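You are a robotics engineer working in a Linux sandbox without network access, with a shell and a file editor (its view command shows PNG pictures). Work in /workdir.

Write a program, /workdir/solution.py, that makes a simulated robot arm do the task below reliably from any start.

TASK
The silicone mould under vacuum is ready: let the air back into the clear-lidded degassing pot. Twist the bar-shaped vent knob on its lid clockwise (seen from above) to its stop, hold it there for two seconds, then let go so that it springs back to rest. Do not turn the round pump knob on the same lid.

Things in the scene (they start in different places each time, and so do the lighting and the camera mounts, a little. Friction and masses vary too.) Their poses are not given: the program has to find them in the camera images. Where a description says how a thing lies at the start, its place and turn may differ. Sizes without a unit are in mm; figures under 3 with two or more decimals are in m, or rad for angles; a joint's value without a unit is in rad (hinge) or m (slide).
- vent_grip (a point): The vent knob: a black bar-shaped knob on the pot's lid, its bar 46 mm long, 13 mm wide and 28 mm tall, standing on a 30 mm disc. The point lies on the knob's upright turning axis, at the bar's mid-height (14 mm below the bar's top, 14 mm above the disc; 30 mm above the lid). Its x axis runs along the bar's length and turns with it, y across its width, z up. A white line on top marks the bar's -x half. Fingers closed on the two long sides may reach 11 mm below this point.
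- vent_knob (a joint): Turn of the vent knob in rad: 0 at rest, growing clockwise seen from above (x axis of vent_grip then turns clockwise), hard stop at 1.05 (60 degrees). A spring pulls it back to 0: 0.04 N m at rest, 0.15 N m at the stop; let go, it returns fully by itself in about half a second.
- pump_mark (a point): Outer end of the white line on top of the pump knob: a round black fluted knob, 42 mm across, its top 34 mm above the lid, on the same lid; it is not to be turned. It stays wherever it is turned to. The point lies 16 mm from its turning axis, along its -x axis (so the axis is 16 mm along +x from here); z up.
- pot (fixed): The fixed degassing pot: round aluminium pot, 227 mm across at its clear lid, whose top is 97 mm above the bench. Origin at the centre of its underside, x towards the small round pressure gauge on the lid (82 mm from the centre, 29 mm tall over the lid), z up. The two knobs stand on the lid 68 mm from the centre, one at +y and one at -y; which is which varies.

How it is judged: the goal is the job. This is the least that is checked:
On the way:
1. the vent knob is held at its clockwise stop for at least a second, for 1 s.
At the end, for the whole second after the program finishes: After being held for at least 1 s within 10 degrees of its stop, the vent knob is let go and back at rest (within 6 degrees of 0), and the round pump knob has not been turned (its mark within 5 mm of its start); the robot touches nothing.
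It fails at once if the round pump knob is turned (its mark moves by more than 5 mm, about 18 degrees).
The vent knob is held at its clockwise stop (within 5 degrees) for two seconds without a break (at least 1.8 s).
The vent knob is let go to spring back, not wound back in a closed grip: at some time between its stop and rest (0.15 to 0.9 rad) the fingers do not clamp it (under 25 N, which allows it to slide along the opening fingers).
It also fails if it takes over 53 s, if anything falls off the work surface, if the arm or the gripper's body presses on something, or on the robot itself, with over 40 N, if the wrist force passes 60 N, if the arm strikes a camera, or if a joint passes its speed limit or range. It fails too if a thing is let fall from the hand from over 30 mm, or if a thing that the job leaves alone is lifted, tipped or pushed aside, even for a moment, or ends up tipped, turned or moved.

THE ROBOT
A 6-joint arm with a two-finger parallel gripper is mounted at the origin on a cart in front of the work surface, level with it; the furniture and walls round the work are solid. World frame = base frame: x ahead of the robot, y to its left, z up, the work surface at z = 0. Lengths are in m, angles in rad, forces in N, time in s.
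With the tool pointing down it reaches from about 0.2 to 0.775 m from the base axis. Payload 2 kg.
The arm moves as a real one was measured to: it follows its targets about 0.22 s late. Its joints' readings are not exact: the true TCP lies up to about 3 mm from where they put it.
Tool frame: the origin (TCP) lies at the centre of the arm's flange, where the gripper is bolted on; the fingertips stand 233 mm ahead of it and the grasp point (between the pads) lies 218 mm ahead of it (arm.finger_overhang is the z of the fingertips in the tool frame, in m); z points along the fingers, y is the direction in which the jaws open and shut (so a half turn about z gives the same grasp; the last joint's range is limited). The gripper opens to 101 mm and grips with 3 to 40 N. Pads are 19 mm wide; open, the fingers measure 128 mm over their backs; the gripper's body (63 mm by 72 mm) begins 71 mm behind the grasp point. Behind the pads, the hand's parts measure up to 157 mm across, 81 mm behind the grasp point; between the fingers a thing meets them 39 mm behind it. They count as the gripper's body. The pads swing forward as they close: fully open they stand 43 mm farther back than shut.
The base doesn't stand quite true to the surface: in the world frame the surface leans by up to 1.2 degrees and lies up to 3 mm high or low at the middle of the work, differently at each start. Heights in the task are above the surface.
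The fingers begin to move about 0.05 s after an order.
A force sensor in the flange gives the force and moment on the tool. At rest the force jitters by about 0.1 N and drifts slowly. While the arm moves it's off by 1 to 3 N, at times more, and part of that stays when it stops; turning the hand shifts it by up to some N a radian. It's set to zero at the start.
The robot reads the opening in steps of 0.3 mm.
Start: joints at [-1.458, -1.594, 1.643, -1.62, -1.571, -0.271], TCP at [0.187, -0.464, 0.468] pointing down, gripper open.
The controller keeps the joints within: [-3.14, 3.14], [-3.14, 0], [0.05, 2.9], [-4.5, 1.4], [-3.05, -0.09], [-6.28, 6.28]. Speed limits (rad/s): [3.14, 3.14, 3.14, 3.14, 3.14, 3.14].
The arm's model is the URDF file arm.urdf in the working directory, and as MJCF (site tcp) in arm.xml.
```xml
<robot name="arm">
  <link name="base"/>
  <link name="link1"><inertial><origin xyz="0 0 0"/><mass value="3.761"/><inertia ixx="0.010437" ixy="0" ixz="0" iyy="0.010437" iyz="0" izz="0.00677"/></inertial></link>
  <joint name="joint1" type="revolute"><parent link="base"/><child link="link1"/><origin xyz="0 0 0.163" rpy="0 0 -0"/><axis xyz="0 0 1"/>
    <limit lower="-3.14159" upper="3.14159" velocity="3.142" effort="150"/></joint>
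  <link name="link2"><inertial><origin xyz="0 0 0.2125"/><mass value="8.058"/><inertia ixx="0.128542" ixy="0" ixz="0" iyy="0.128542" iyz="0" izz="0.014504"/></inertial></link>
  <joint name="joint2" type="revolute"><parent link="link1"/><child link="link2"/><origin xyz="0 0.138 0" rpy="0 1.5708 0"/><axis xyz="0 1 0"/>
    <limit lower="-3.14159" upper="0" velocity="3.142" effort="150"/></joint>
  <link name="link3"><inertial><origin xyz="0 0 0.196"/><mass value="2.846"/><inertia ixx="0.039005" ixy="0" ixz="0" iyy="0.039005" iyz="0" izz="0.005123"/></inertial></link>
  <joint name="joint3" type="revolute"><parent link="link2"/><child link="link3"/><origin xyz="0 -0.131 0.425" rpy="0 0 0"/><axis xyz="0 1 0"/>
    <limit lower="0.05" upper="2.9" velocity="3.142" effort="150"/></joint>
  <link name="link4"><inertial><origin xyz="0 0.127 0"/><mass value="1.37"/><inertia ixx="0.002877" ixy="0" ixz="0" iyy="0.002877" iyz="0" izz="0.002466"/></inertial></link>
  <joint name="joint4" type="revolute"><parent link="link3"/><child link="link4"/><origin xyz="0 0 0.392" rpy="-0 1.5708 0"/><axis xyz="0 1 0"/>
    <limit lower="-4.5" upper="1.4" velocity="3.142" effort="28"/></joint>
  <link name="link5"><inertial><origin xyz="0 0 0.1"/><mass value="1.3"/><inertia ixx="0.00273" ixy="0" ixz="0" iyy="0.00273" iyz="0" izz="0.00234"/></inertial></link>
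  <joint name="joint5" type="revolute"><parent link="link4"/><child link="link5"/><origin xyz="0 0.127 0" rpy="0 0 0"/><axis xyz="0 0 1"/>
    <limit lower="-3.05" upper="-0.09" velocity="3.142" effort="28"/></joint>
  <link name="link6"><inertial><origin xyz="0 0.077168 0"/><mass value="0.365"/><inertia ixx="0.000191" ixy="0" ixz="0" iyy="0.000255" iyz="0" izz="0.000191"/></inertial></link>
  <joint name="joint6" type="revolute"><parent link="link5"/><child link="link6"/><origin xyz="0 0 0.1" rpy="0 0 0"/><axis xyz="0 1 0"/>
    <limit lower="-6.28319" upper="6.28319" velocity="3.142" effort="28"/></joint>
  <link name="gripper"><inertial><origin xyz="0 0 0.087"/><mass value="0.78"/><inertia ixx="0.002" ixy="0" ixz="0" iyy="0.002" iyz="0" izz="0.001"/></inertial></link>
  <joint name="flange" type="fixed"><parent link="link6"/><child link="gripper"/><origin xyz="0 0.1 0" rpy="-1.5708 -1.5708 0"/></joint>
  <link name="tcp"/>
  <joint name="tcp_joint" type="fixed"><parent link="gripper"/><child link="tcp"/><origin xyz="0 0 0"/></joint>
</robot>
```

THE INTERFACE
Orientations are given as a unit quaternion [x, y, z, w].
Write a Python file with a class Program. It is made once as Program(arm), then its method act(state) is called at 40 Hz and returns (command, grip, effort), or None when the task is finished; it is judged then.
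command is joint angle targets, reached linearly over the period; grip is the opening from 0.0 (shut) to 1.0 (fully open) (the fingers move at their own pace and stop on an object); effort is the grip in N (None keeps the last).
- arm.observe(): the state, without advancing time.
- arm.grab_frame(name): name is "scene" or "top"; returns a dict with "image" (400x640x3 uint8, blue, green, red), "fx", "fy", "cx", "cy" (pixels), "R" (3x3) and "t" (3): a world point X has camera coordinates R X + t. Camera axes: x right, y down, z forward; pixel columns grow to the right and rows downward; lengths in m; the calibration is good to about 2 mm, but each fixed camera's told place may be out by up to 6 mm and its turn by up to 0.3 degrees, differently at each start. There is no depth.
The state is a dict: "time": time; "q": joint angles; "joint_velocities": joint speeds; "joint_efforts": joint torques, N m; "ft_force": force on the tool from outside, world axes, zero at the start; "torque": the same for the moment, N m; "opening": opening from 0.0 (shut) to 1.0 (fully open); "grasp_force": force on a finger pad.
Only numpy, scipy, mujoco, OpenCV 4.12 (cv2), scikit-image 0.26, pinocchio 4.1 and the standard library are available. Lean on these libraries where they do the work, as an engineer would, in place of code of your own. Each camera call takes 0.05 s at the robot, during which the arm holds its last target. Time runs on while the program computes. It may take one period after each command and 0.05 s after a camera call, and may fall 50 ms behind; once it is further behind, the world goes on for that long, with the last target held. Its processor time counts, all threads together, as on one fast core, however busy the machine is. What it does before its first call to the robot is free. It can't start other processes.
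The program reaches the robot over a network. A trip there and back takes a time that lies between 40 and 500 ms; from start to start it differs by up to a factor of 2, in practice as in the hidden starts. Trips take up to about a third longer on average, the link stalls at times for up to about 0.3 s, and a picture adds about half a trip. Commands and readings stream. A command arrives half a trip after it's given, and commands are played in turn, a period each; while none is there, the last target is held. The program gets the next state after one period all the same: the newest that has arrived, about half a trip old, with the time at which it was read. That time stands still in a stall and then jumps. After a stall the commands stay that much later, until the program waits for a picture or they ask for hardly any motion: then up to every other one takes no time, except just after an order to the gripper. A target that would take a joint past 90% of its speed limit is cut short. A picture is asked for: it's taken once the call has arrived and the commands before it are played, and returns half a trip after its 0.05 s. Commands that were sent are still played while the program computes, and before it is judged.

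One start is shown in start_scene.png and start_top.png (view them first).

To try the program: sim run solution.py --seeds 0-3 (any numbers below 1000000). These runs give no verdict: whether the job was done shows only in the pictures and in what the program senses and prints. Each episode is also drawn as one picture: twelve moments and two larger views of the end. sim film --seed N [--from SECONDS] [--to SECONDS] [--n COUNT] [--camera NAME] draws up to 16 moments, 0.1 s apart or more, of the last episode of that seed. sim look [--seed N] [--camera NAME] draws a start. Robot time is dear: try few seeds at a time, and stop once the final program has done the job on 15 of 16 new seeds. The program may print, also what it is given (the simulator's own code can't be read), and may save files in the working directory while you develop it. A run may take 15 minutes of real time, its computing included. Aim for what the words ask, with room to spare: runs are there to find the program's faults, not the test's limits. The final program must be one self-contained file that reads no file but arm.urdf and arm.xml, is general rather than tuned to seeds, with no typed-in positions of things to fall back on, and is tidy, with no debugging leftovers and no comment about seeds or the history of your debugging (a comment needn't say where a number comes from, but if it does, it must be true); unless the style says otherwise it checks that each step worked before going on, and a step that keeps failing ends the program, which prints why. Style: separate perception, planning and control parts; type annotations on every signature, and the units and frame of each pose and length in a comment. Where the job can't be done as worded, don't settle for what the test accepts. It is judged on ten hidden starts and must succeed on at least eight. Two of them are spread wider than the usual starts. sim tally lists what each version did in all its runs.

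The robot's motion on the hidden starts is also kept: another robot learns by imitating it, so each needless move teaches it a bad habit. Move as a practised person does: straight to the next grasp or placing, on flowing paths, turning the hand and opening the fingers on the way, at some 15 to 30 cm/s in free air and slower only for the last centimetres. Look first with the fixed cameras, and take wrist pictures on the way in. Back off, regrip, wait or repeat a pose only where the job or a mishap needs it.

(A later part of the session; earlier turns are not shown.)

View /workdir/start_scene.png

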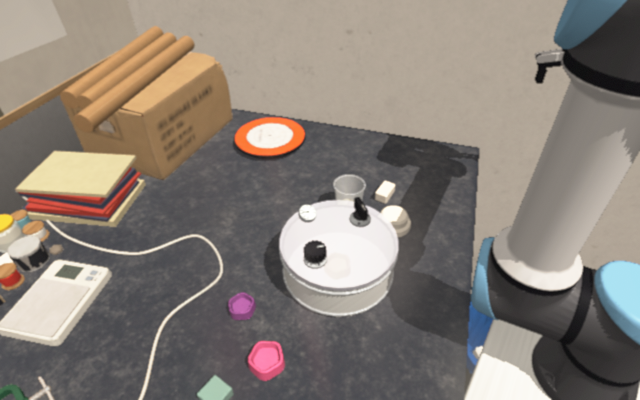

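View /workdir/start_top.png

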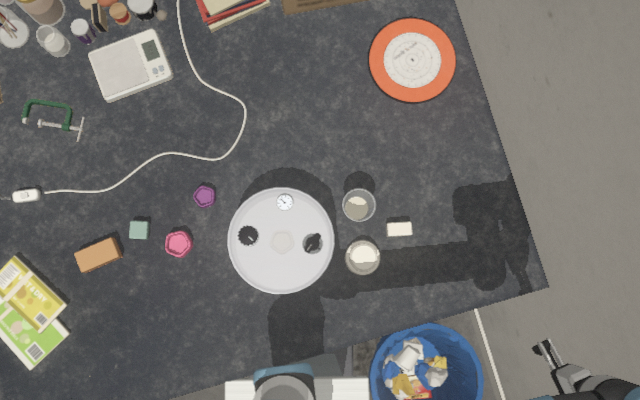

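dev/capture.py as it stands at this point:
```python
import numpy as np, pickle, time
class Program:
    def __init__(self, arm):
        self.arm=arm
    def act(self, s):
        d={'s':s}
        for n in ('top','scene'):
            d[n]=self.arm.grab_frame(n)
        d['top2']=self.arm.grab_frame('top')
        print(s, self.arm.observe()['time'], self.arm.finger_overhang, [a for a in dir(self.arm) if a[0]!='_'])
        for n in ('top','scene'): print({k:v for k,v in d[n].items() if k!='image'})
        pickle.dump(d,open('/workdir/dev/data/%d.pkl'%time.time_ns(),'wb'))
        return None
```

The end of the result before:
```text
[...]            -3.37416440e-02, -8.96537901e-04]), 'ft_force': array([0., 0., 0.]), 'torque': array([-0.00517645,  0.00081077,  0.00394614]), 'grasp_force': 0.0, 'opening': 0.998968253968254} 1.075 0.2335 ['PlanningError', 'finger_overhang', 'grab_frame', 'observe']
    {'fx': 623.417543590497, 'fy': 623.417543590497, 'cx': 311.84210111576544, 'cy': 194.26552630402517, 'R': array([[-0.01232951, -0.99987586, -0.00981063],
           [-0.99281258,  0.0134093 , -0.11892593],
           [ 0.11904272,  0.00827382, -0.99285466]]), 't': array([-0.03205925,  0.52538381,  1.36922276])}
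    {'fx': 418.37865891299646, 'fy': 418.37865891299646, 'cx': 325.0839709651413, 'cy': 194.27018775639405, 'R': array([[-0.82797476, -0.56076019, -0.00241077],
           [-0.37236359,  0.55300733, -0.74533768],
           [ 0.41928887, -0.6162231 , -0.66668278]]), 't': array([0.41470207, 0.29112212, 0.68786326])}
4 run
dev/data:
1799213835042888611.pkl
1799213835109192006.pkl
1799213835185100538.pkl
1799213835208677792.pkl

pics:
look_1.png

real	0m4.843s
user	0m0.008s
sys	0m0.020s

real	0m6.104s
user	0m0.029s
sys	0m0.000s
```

```bash
cd /workdir; sed -i '/print/d; /top2/d' dev/capture.py; sim run dev/capture.py --seeds 4-23 | grep -c ran; cat > dev/crops.py <<'E'
import pickle,glob,cv2,numpy as np
fs=sorted(glob.glob('dev/data/*.pkl'))
for n in('top','scene'):
    ims=[cv2.resize(pickle.load(open(f,'rb'))[n]['image'],None,fx=.6,fy=.6,interpolation=cv2.INTER_AREA) for f in fs]
    cv2.imwrite(f'dev/{n}.png',np.vstack([np.hstack(ims[i:i+4]) for i in range(0,24,4)]))
E
python3 dev/crops.py
```

View /workdir/dev/top.png

View /workdir/dev/scene.png

```text
20
```

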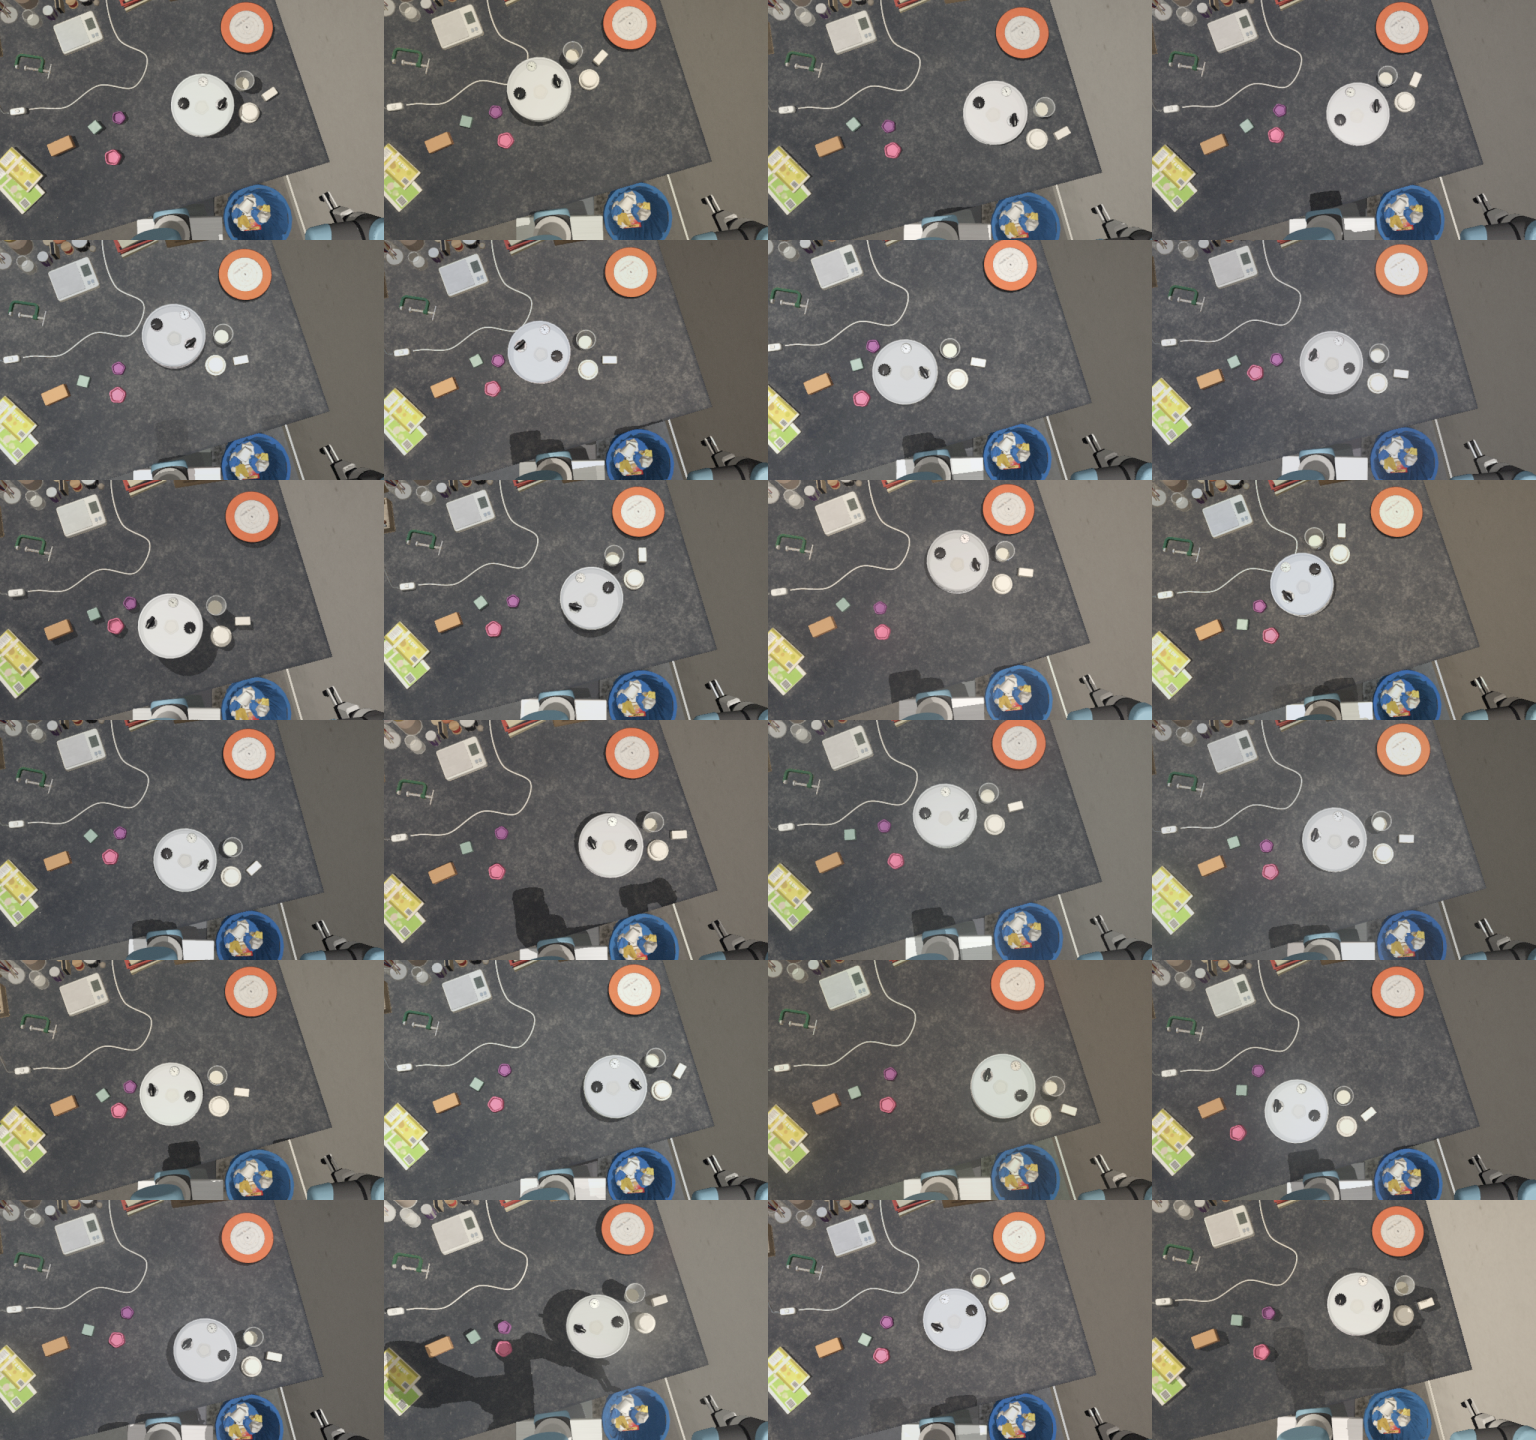

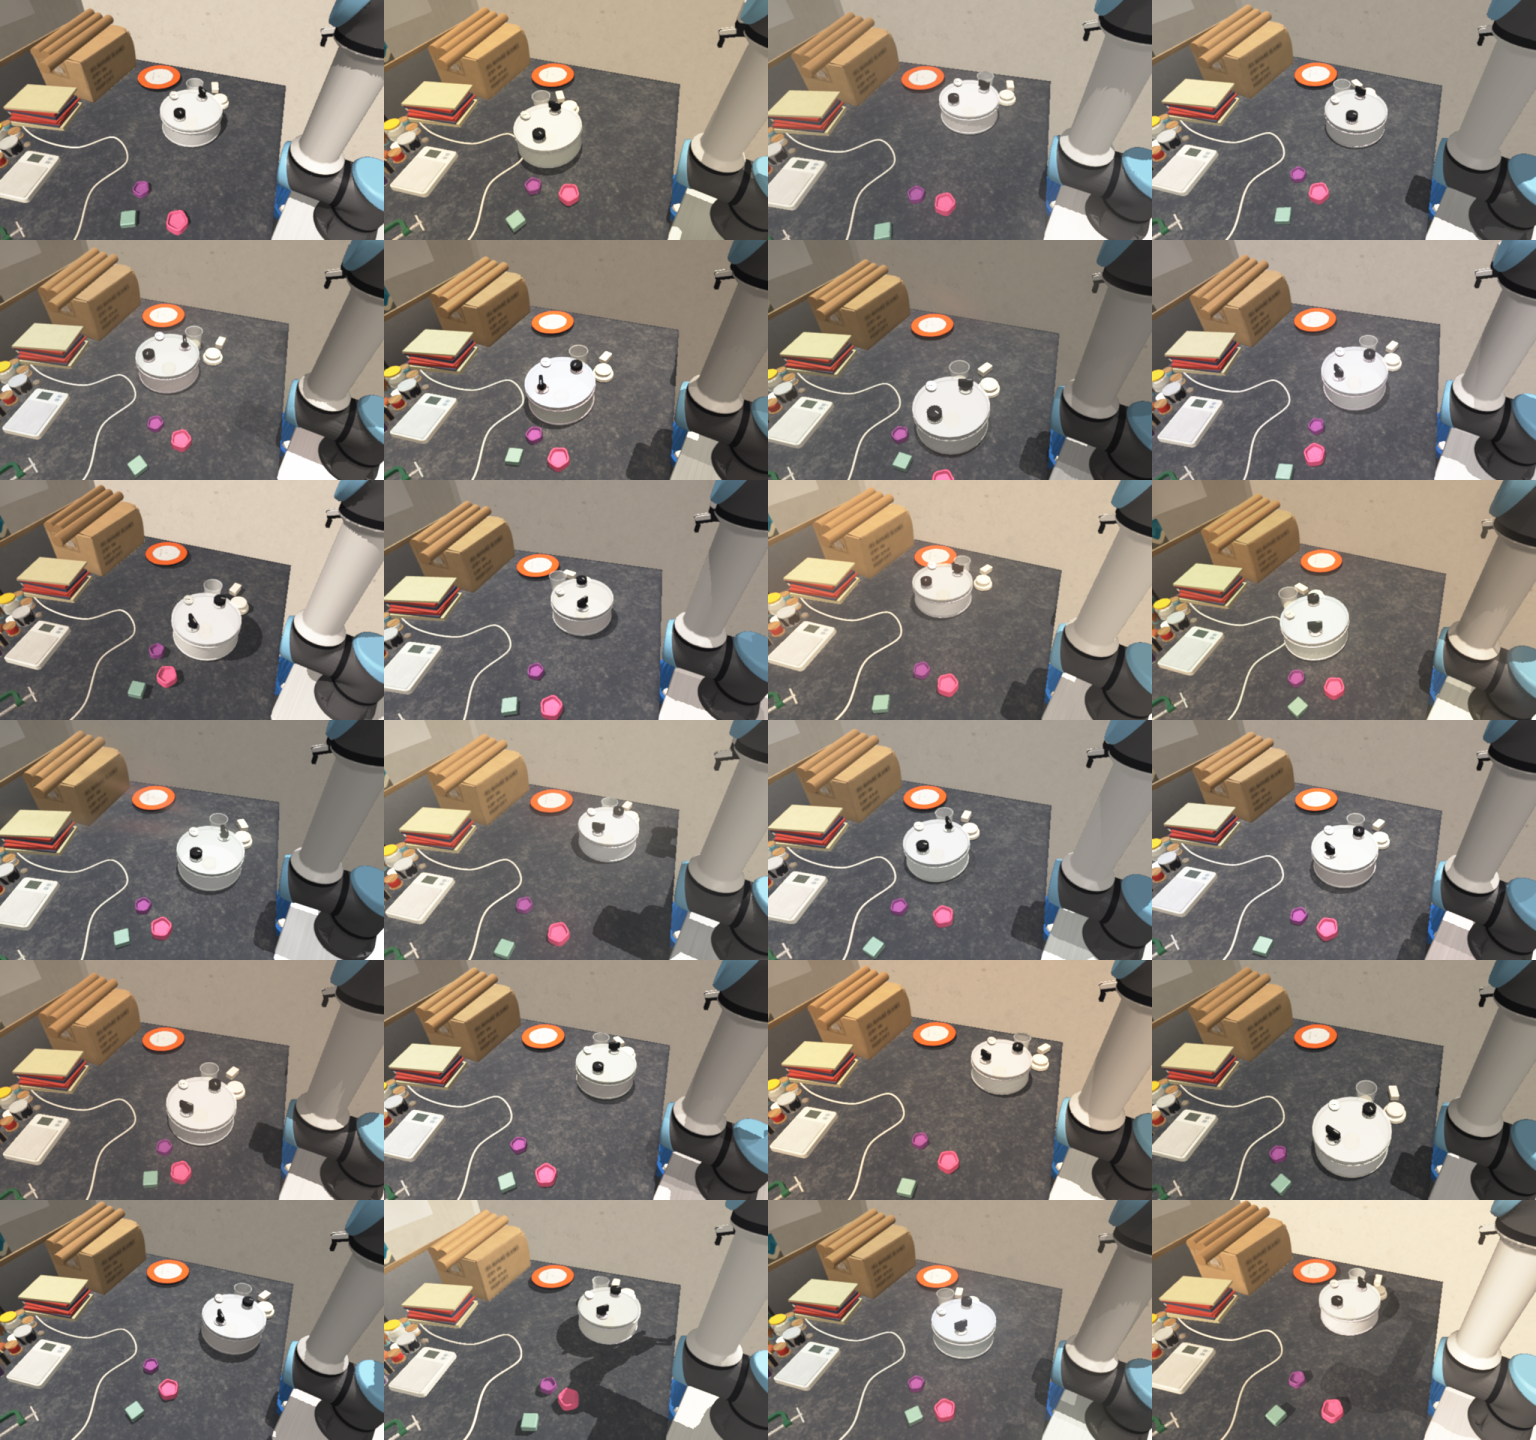

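```bash
cd /workdir; cat > dev/crops2.py <<'E'
import pickle,glob,cv2,numpy as np
fs=sorted(glob.glob('dev/data/*.pkl'))
def proj(f,X):
    c=X@f['R'].T+f['t']; return np.stack([f['fx']*c[...,0]/c[...,2]+f['cx'],f['fy']*c[...,1]/c[...,2]+f['cy']],-1)
def back(f,u,z):
    d=f['R'].T@np.array([(u[0]-f['cx'])/f['fx'],(u[1]-f['cy'])/f['fy'],1]);o=-f['R'].T@f['t'];return o+d*(z-o[2])/d[2]
T=[];S=[]
for fn in fs:
    d=pickle.load(open(fn,'rb'));f=d['top']
    g=f['image'].min(2).astype('f4')
    k=np.zeros((121,121),'f4');cv2.circle(k,(60,60),52,1,-1)
    r=cv2.filter2D(g,-1,k,borderType=0); r[:,520:]=0;u=np.unravel_index(r.argmax(),r.shape)[::-1]
    X=back(f,u,.097);print(X.round(3))
    T.append(cv2.resize(cv2.getRectSubPix(f['image'],(128,128),(float(u[0]),float(u[1]))),None,fx=4,fy=4,interpolation=cv2.INTER_CUBIC))
    v=proj(d['scene'],X)
    S.append(cv2.resize(cv2.getRectSubPix(d['scene']['image'],(128,128),(float(v[0]),float(v[1]))),None,fx=4,fy=4,interpolation=cv2.INTER_CUBIC))
cv2.imwrite('dev/c.png',np.vstack([np.hstack(T[0:4]),np.hstack(S[0:4]),np.hstack(T[4:8]),np.hstack(S[4:8])]))
print(-f['R'].T@f['t'], -d['scene']['R'].T@d['scene']['t'])
E
python3 dev/crops2.py
```

View /workdir/dev/c.png

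```text
[ 0.565 -0.095  0.097]
[0.609 0.069 0.097]
[ 0.555 -0.167  0.097]
[ 0.525 -0.106  0.097]
[ 0.623 -0.001  0.097]
[0.549 0.073 0.097]
[0.467 0.116 0.097]
[ 0.497 -0.019  0.097]
[0.436 0.026 0.097]
[ 0.528 -0.095  0.097]
[ 0.652 -0.072  0.097]
[0.582 0.085 0.097]
[ 0.442 -0.037  0.097]
[ 0.502 -0.173  0.097]
[0.594 0.005 0.097]
[ 0.516 -0.018  0.097]
[0.465 0.033 0.097]
[ 0.482 -0.195  0.097]
[ 0.475 -0.2    0.097]
[0.41  0.116 0.097]
[ 0.433 -0.114  0.097]
[ 0.487 -0.155  0.097]
[ 0.534 -0.034  0.097]
[ 0.568 -0.13   0.097]
[ 0.3584337  -0.02024647  1.43206572] [0.16331765 0.49001306 0.67066994]
```

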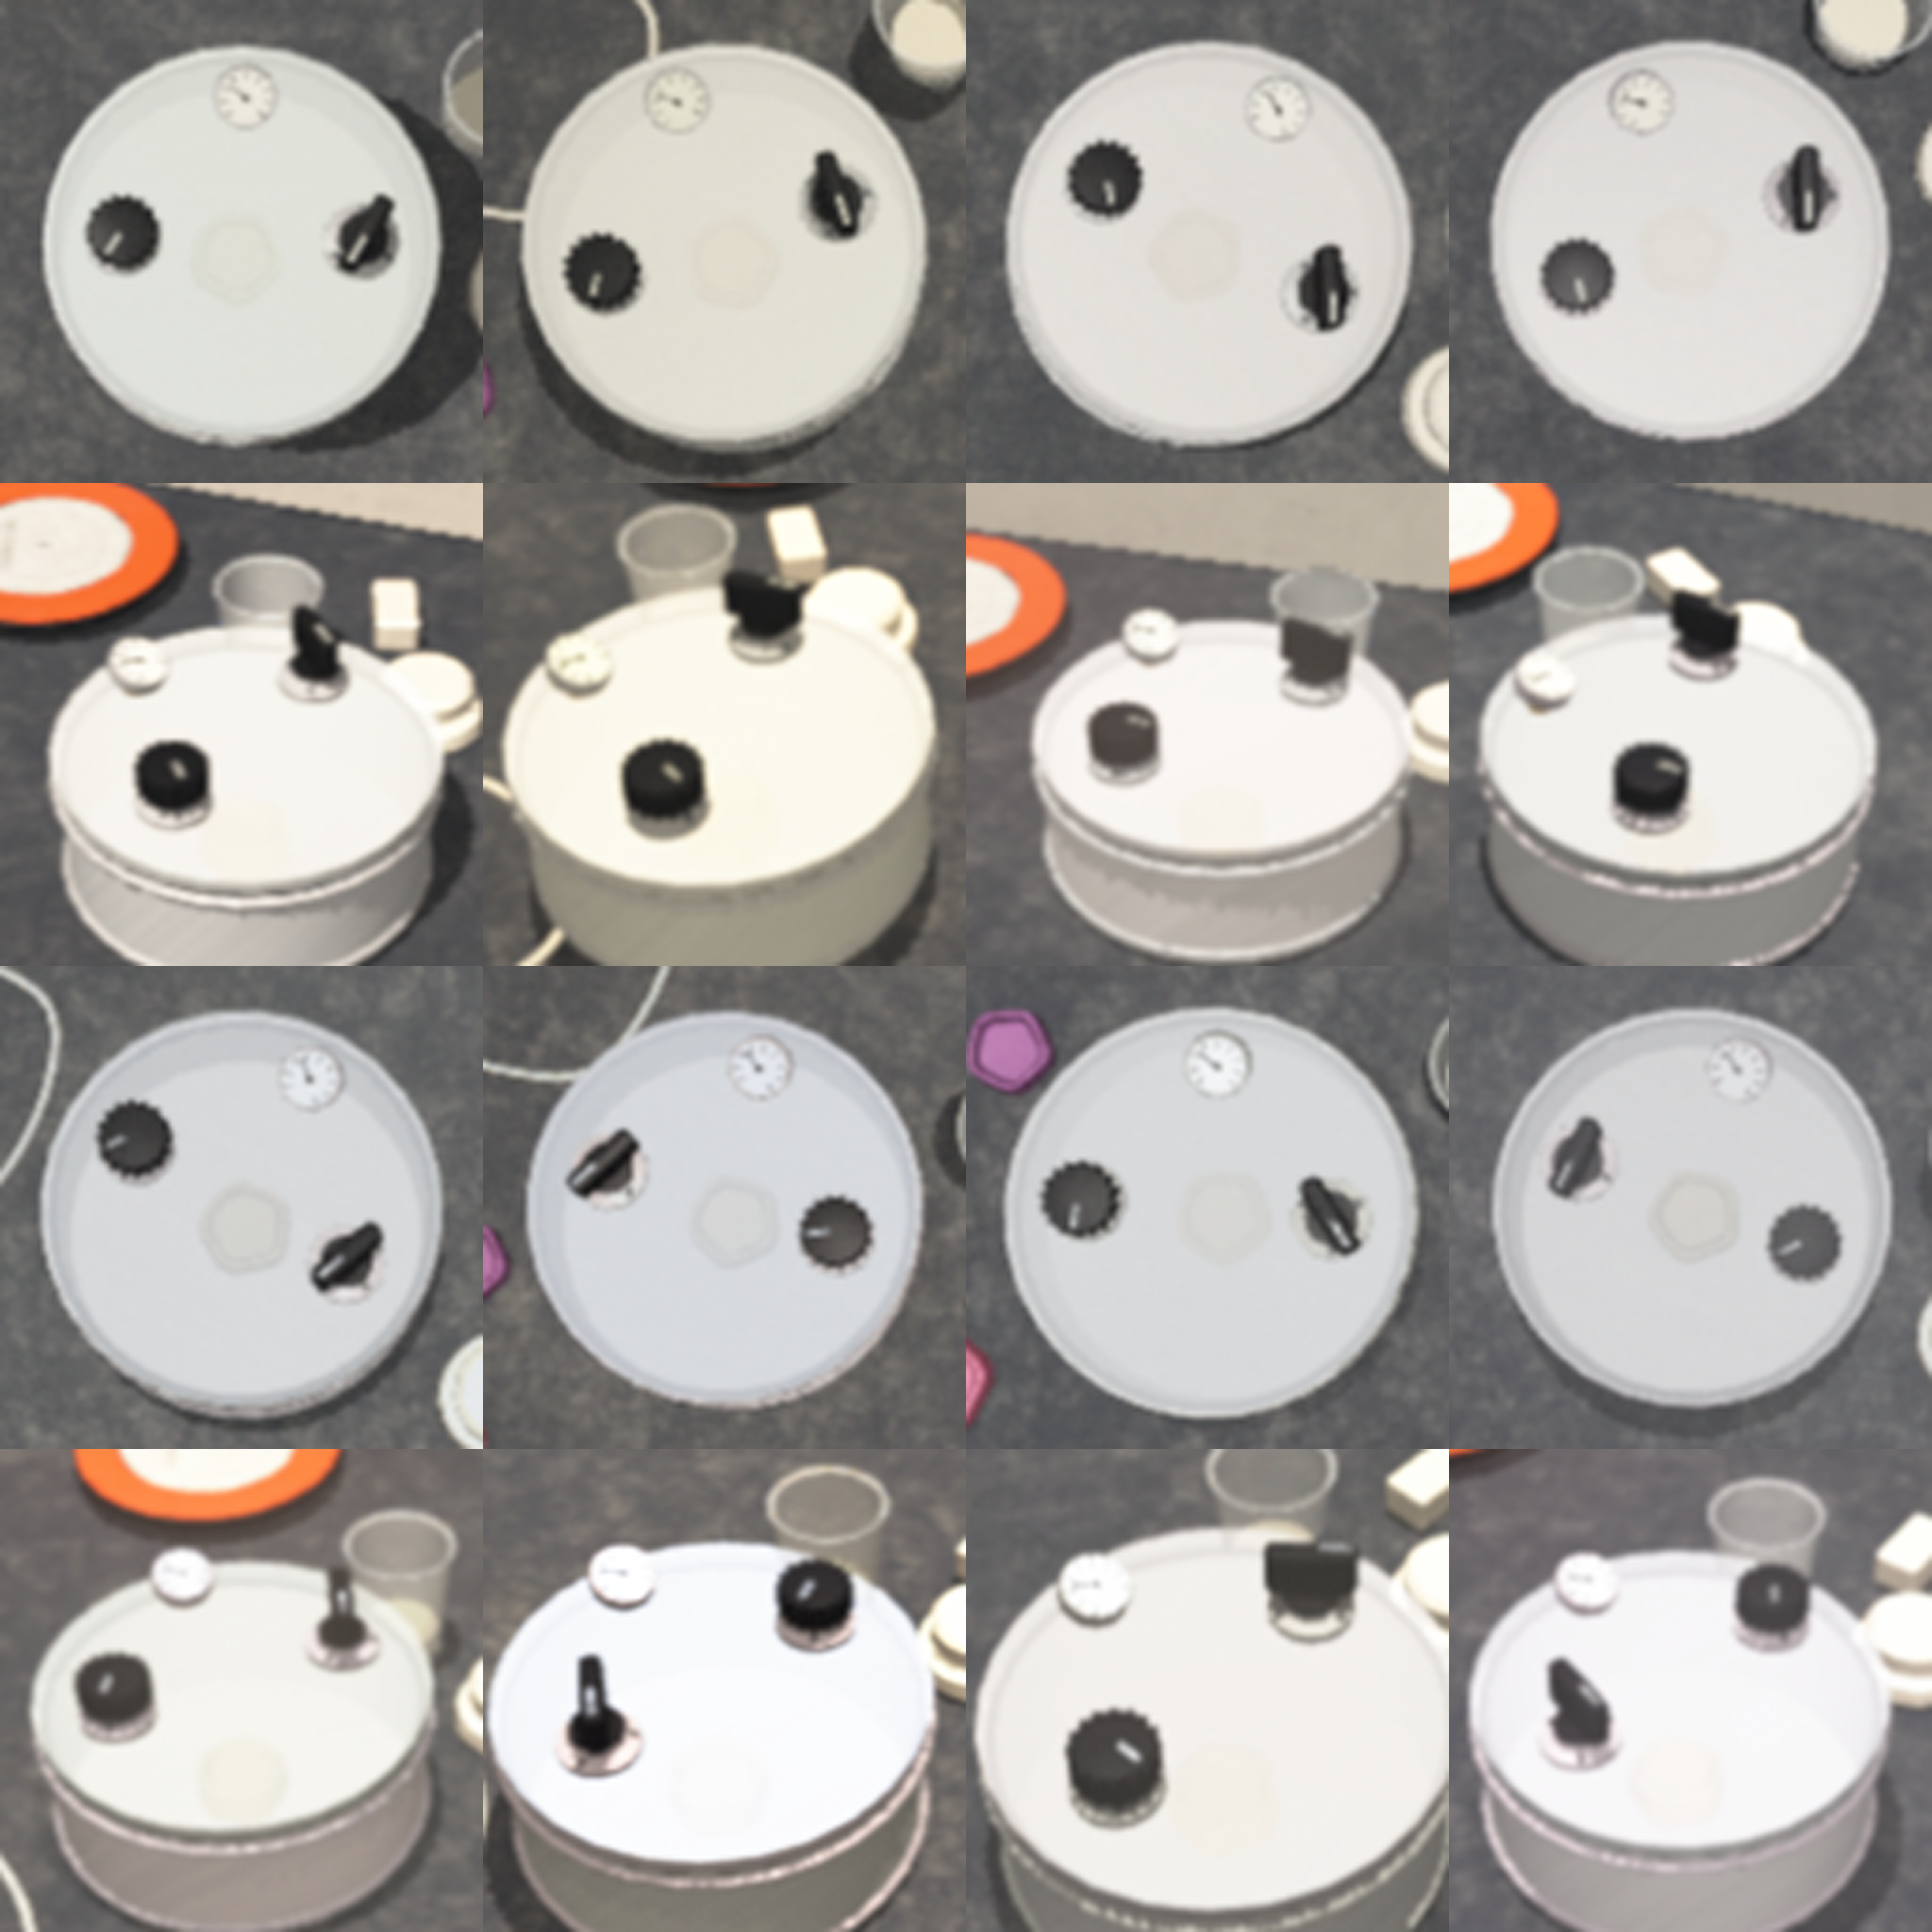

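```bash
cd /workdir; cat > dev/perc.py <<'E'
from __future__ import annotations

from collections.abc import Iterator
from dataclasses import dataclass
from typing import Any

import cv2
import numpy as np
from scipy import ndimage, optimize

Array = np.ndarray

# Pot and knobs. Lengths in m; heights are above the lid unless said otherwise.
LID_HEIGHT = 0.097  # above the bench
LID_RADIUS = 0.1135
KNOB_SPACING = 0.136  # between the two turning axes
BAR_LENGTH, BAR_WIDTH = 0.046, 0.013
BAR_HEIGHTS = (0.016, 0.044)  # bottom, top
DISC_RADIUS, DISC_HEIGHTS = 0.015, (0.011, 0.016)
PUMP_RADIUS, PUMP_HEIGHTS = 0.0205, (0.012, 0.034)
GRIP_HEIGHT = 0.030
STOP_ANGLE = 1.05  # rad, clockwise from rest


class StepFailed(Exception):
    """A step of the job did not work; the message says why."""


# ----------------------------------------------------------------------------- perception

CAMERA_PLACE_SIGMA = 0.003  # m
CAMERA_TURN_SIGMA = np.radians(0.15)  # rad
BENCH_HEIGHT_SIGMA = 0.0025  # m
EDGE_BLUR = 0.45  # pixels
MAX_MISFIT = 0.2  # rms of the darkness (0..1) that a knob model may leave unexplained


@dataclass(frozen=True)
class Knob:
    """The vent knob at rest."""

    grip: Array  # point on the turning axis at the bar's mid-height, world frame, m
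    yaw: float  # direction of the bar about world z, rad, modulo pi


class View:
    """One calibrated picture."""

    def __init__(self, frame: dict[str, Any]) -> None:
        self.grey = cv2.cvtColor(frame["image"], cv2.COLOR_BGR2GRAY).astype(np.float32)
        intrinsics = np.array([[frame["fx"], 0, frame["cx"]], [0, frame["fy"], frame["cy"]], [0, 0, 1]])
        self.matrix = intrinsics @ np.column_stack([frame["R"], frame["t"]])
        self.origin = -frame["R"].T @ frame["t"]  # world frame, m

    def project(self, points: Array) -> Array:
        """Pixels (column, row) of points (N x 3, world frame, m)."""
        image = points @ self.matrix[:, :3].T + self.matrix[:, 3]
        return image[:, :2] / image[:, 2:]

    def plan(self, corner: Array, size: int, step: float, height: float) -> Array:
        """The picture laid on the plane z = height: cell (row, column) lies at corner + step * (column, row); world frame, m."""
        cells = np.array([[step, 0, corner[0]], [0, step, corner[1]], [0, 0, height], [0, 0, 1]])
        return cv2.warpPerspective(self.grey, self.matrix @ cells, (size, size), flags=cv2.INTER_LINEAR | cv2.WARP_INVERSE_MAP)


def circle(radius: float, count: int = 20) -> Array:
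    """Points (count x 2, m) on a circle about the origin."""
    angles = np.linspace(0, 2 * np.pi, count, endpoint=False)
    return radius * np.column_stack([np.cos(angles), np.sin(angles)])


def heading(yaw: float) -> Array:
    """Horizontal unit vector (x, y) at yaw (rad)."""
    return np.array([np.cos(yaw), np.sin(yaw)])


def prism(outline: Array, heights: tuple[float, ...]) -> Array:
    """Corners (world frame, m) of an outline (N x 2, world frame, m) set at heights (m) above the lid."""
    return np.vstack([np.column_stack([outline, np.full(len(outline), LID_HEIGHT + h)]) for h in heights])


def vent_solids(axis: Array, yaw: float) -> list[Array]:
    """Bar and disc of a vent knob at axis (x, y in the world frame, m) with the bar along yaw (rad)."""
    corners = np.array([[1, 1], [1, -1], [-1, -1], [-1, 1]]) * [BAR_LENGTH / 2, BAR_WIDTH / 2]
    bar = axis + corners @ np.array([heading(yaw), heading(yaw + np.pi / 2)])
    return [prism(bar, BAR_HEIGHTS), prism(axis + circle(DISC_RADIUS), DISC_HEIGHTS)]


def pump_solids(axis: Array) -> list[Array]:
    """Body of a pump knob at axis (x, y in the world frame, m)."""
    return [prism(axis + circle(PUMP_RADIUS), PUMP_HEIGHTS)]


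def outside_distance(corners: Array, pixels: Array) -> Array:
    """How far pixels lie outside the convex hull of corners (negative inside), all in pixels."""
    hull = corners[cv2.convexHull(corners.astype(np.float32), returnPoints=False)[:, 0]]
    edges = np.roll(hull, -1, axis=0) - hull
    normals = edges[:, ::-1] * [1, -1] / np.linalg.norm(edges, axis=1, keepdims=True)
    return (pixels @ normals.T - np.sum(hull * normals, axis=1)).max(axis=1)


class Patch:
    """The pixels round one knob that have the lid behind them, as darkness from 0 (lid) to 1 (knob)."""

    def __init__(self, view: View, axis: Array, lid_centre: Array) -> None:
        """axis and lid_centre: x, y in the world frame, m."""
        self.view = view
        around = view.project(prism(axis + circle(0.036), (0.0, BAR_HEIGHTS[1])))
        lid = view.project(prism(lid_centre + circle(LID_RADIUS - 0.005, 40), (0.0,)))
        masks = np.zeros((2, *view.grey.shape), np.uint8)
        for mask, corners in zip(masks, (around, lid)):
            cv2.fillConvexPoly(mask, cv2.convexHull(np.round(corners).astype(np.int32)), 1)
        rows, columns = np.nonzero(masks[0] & masks[1])
        if len(rows) < 100:
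            raise StepFailed("a knob is outside a camera's view")
        self.pixels = np.column_stack([columns, rows]).astype(float)
        grey = view.grey[rows, columns]
        black, white = np.percentile(grey, [4, 70])
        self.darkness = np.clip((white - grey) / max(white - black, 1.0), 0, 1)

    def misfit(self, solids: list[Array]) -> Array:
        """Per pixel, the silhouette of convex solids (corners in the world frame, m) less the darkness seen."""
        distance = np.min([outside_distance(self.view.project(s), self.pixels) for s in solids], axis=0)
        return 0.5 - 0.5 * np.tanh(distance / (2 * EDGE_BLUR)) - self.darkness


def find_knob_pair(top: View) -> tuple[Array, Array]:
    """Rough places (x, y in the world frame, m) of the two dark knobs on a bright lid-sized disc."""
    step, size, corner = 0.003, 500, np.array([-0.3, -0.75])
    plan = top.plan(corner, size, step, LID_HEIGHT + 0.025)
    brush = cv2.getStructuringElement(cv2.MORPH_ELLIPSE, (19, 19))
    ground = cv2.morphologyEx(plan, cv2.MORPH_CLOSE, brush)
    spots = cv2.GaussianBlur(ground - plan, (0, 0), 0.008 / step)
    peaks = np.argwhere((spots == cv2.dilate(spots, brush)) & (spots > 0.25 * spots.max()))
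    best, best_score = None, 0.0
    for i, first in enumerate(peaks):
        for second in peaks[:i]:
            if abs(np.linalg.norm(first - second) * step - KNOB_SPACING) > 0.014:
                continue
            inner, outer = (
                ndimage.map_coordinates(plan, ((first + second) / 2 + circle(radius, 40) / step).T, order=1)
                for radius in (LID_RADIUS - 0.016, LID_RADIUS + 0.018)
            )
            score = min(spots[tuple(first)], spots[tuple(second)]) * np.percentile(inner - outer, 40)
            if score > best_score:
                best, best_score = (corner + step * first[::-1], corner + step * second[::-1]), score
    if best is None:
        raise StepFailed("no lid with two knobs in the top picture")
    return best


def fit(residual: Callable[[Array], Array], start: Array, scale: Array) -> tuple[Array, float]:
    """Robust least squares from start; returns the parameters and the rms of what is left."""
    result = optimize.least_squares(residual, start, x_scale=scale, loss="soft_l1", f_scale=0.2, ftol=1e-3, max_nfev=25)
    return result.x, float(np.sqrt(np.mean(result.fun**2)))


def fit_vent(patch: Patch, axis: Array) -> tuple[Array, float]:
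    """Best vent knob near axis (world frame, m): its x, y (world frame, m) and yaw (rad), and the misfit."""
    yaw = min(np.linspace(0, np.pi, 12, endpoint=False), key=lambda a: np.sum(patch.misfit(vent_solids(axis, a)) ** 2))
    return fit(lambda p: patch.misfit(vent_solids(p[:2], p[2])), np.append(axis, yaw), np.array([0.002, 0.002, 0.1]))


def fit_pump(patch: Patch, axis: Array) -> tuple[Array, float]:
    """Best pump knob near axis (world frame, m): its x, y (world frame, m), and the misfit."""
    return fit(lambda p: patch.misfit(pump_solids(p)), axis, np.full(2, 0.002))


def survey_top(top: View) -> tuple[Array, float, Array]:
    """Vent axis, bar yaw (rad) and pump axis (x, y in the world frame, m) as the top camera has them."""
    places = find_knob_pair(top)
    patches = [Patch(top, place, np.mean(places, axis=0)) for place in places]
    vents = [fit_vent(patch, place) for patch, place in zip(patches, places)]
    pumps = [fit_pump(patch, place) for patch, place in zip(patches, places)]
    index = int(vents[1][1] + pumps[0][1] < vents[0][1] + pumps[1][1])
    (vent, vent_misfit), (pump, pump_misfit) = vents[index], pumps[1 - index]
    DBG.update(mis=(vent_misfit,pump_misfit,vents[1-index][1],pumps[index][1]),sp=np.linalg.norm(vent[:2] - pump))
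    if max(vent_misfit, pump_misfit) > MAX_MISFIT or abs(np.linalg.norm(vent[:2] - pump) - KNOB_SPACING) > 0.006:
        raise StepFailed("the top picture does not match a bar knob and a round knob")
    return vent[:2], float(vent[2]), pump


def survey_side(side: View, vent: Array, yaw: float, pump: Array) -> Array:
    """Shift (x, y in the world frame, m) that brings both knobs, given as by survey_top, onto the side picture."""
    shift = np.zeros(2)
    for coarse in (True, False):
        centre = (vent + pump) / 2 + shift
        at_vent, at_pump = Patch(side, vent + shift, centre), Patch(side, pump + shift, centre)

        def residual(move: Array) -> Array:
            return np.concatenate([at_vent.misfit(vent_solids(vent + move, yaw)), at_pump.misfit(pump_solids(pump + move))])

        if coarse:
            shift = min(np.mgrid[-2:3, -2:3].reshape(2, -1).T * 0.009, key=lambda move: np.sum(residual(move) ** 2))
        shift, misfit = fit(residual, shift, np.full(2, 0.002))
    DBG.update(smis=misfit,shift=shift)
    if misfit > MAX_MISFIT:
        raise StepFailed("the side picture does not show the knobs where the top picture does")
    return shift


def triangulate(sightings: list[tuple[View, Array]]) -> Array:
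    """Likeliest grip point (world frame, m), from a point (world frame, m) on each view's ray and the known height."""
    information = np.diag([0, 0, BENCH_HEIGHT_SIGMA**-2])
    weighted = information @ [0, 0, LID_HEIGHT + GRIP_HEIGHT]
    for view, point in sightings:
        ray = point - view.origin
        across = (np.eye(3) - np.outer(ray, ray) / (ray @ ray)) / (CAMERA_PLACE_SIGMA**2 + CAMERA_TURN_SIGMA**2 * (ray @ ray))
        information, weighted = information + across, weighted + across @ point
    return np.linalg.solve(information, weighted)


def locate_knob(top: View, side: View) -> Knob:
    """Find the vent knob in the two fixed cameras' pictures."""
    vent, yaw, pump = survey_top(top)
    shift = survey_side(side, vent, yaw, pump)
    DBG.update(vent=vent,yaw=yaw,pump=pump)
    height = LID_HEIGHT + GRIP_HEIGHT
    return Knob(triangulate([(top, np.append(vent, height)), (side, np.append(vent + shift, height))]), yaw)
DBG={}
E
cat > dev/tp.py <<'E'
import pickle,glob,cv2,numpy as np,time,sys
sys.path.insert(0,'dev')
import perc as P
P.MAX_MISFIT=1
np.set_printoptions(precision=3,suppress=True,linewidth=200)
tiles=[]
for i,fn in enumerate(sorted(glob.glob('dev/data/*.pkl'))):
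    d=pickle.load(open(fn,'rb'));t=time.process_time()
    V=[P.View(d['top']),P.View(d['scene'])]
    k=P.locate_knob(*V);D=P.DBG
    print(i,k.grip,round(np.degrees(k.yaw),1),np.array(D['mis']),round(D['sp']*1e3,1),round(D['smis'],3),D['shift']*1e3,round(time.process_time()-t,2))
    row=[]
    for v,n,s in zip(V,('top','scene'),(0,D['shift'])):
        for sol in (P.vent_solids(D['vent']+s,D['yaw']),P.pump_solids(D['pump']+s)):
            c=np.round(v.project(np.vstack(sol)).mean(0)).astype(int)-20
            im=cv2.resize(d[n]['image'][c[1]:c[1]+40,c[0]:c[0]+40],None,fx=4,fy=4,interpolation=cv2.INTER_CUBIC)
            for so in sol: cv2.polylines(im,[cv2.convexHull((((v.project(so)-c+.5)*4-.5)*16).astype('i4'))],True,(0,0,255),1,cv2.LINE_AA,4)
            row.append(im)
    tiles.append(np.hstack(row))
cv2.imwrite('dev/c.png',np.vstack([np.hstack(tiles[i:i+3]) for i in range(0,24,3)]))
E
python3 dev/tp.py
```

View /workdir/dev/c.png

```text
0 [ 0.557 -0.162  0.125] 148.9 [0.145 0.108 0.273 0.244] 136.5 0.142 [-13.266  13.451] 0.11
1 [0.63  0.007 0.127] 14.8 [0.135 0.092 0.287 0.244] 134.3 0.147 [0.635 1.953] 0.09
2 [ 0.52  -0.231  0.126] 1.4 [0.131 0.108 0.281 0.281] 136.1 0.125 [-11.064   1.405] 0.08
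3 [ 0.552 -0.166  0.126] -2.0 [0.139 0.116 0.28  0.266] 136.0 0.144 [-0.531 11.787] 0.07
4 [ 0.59  -0.058  0.127] 129.0 [0.118 0.108 0.284 0.301] 134.7 0.133 [4.255 1.319] 0.09
5 [0.573 0.139 0.127] 130.4 [0.147 0.126 0.275 0.318] 136.2 0.147 [4.968 2.001] 0.08
6 [0.456 0.047 0.126] 31.3 [0.124 0.113 0.29  0.284] 135.3 0.132 [-6.884  3.638] 0.08
7 [0.523 0.045 0.127] 155.4 [0.118 0.086 0.287 0.303] 136.4 0.141 [5.366 1.185] 0.08
8 [0.445 0.091 0.127] 150.8 [0.135 0.101 0.277 0.254] 134.9 0.157 [1.941 4.423] 0.09
9 [ 0.488 -0.035  0.126] 75.3 [0.135 0.113 0.302 0.267] 135.5 0.176 [-12.445   4.262] 0.1
10 [ 0.633 -0.135  0.127] 16.0 [0.128 0.118 0.278 0.268] 135.0 0.139 [-2.193  3.25 ] 0.11
11 [0.539 0.135 0.127] 42.2 [0.116 0.127 0.285 0.309] 135.5 0.128 [4.214 3.414] 0.08
12 [ 0.423 -0.102  0.127] 138.4 [0.124 0.125 0.277 0.29 ] 135.2 0.16 [-2.665 -0.919] 0.08
13 [ 0.512 -0.101  0.127] 23.1 [0.138 0.123 0.286 0.27 ] 135.4 0.147 [-0.387  2.9  ] 0.08
14 [ 0.585 -0.064  0.126] 141.2 [0.112 0.127 0.298 0.293] 135.5 0.136 [-9.114  0.812] 0.09
15 [0.524 0.052 0.127] 165.6 [0.135 0.102 0.281 0.318] 136.1 0.186 [-7.285  0.833] 0.08
16 [0.474 0.099 0.127] 6.8 [0.129 0.108 0.266 0.264] 135.5 0.151 [-5.072 -0.68 ] 0.08
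17 [ 0.488 -0.258  0.126] 42.1 [0.137 0.092 0.287 0.29 ] 136.5 0.156 [ 0.453 15.082] 0.07
18 [ 0.514 -0.143  0.127] 164.8 [0.119 0.097 0.3   0.255] 134.7 0.158 [8.878 3.746] 0.08
19 [0.425 0.18  0.127] -3.5 [0.128 0.098 0.276 0.279] 136.5 0.16 [-7.956 -1.558] 0.09
20 [ 0.451 -0.05   0.128] 139.8 [0.123 0.084 0.293 0.248] 136.1 0.157 [-3.262 -7.677] 0.09
21 [ 0.477 -0.085  0.127] 58.6 [0.132 0.106 0.271 0.276] 136.4 0.172 [-0.974  1.835] 0.08
22 [0.5   0.03  0.125] 64.8 [0.13  0.126 0.279 0.303] 135.3 0.152 [-10.154  11.913] 0.08
23 [ 0.559 -0.198  0.127] 154.9 [0.134 0.099 0.272 0.251] 136.6 0.132 [-3.675  2.519] 0.09
```

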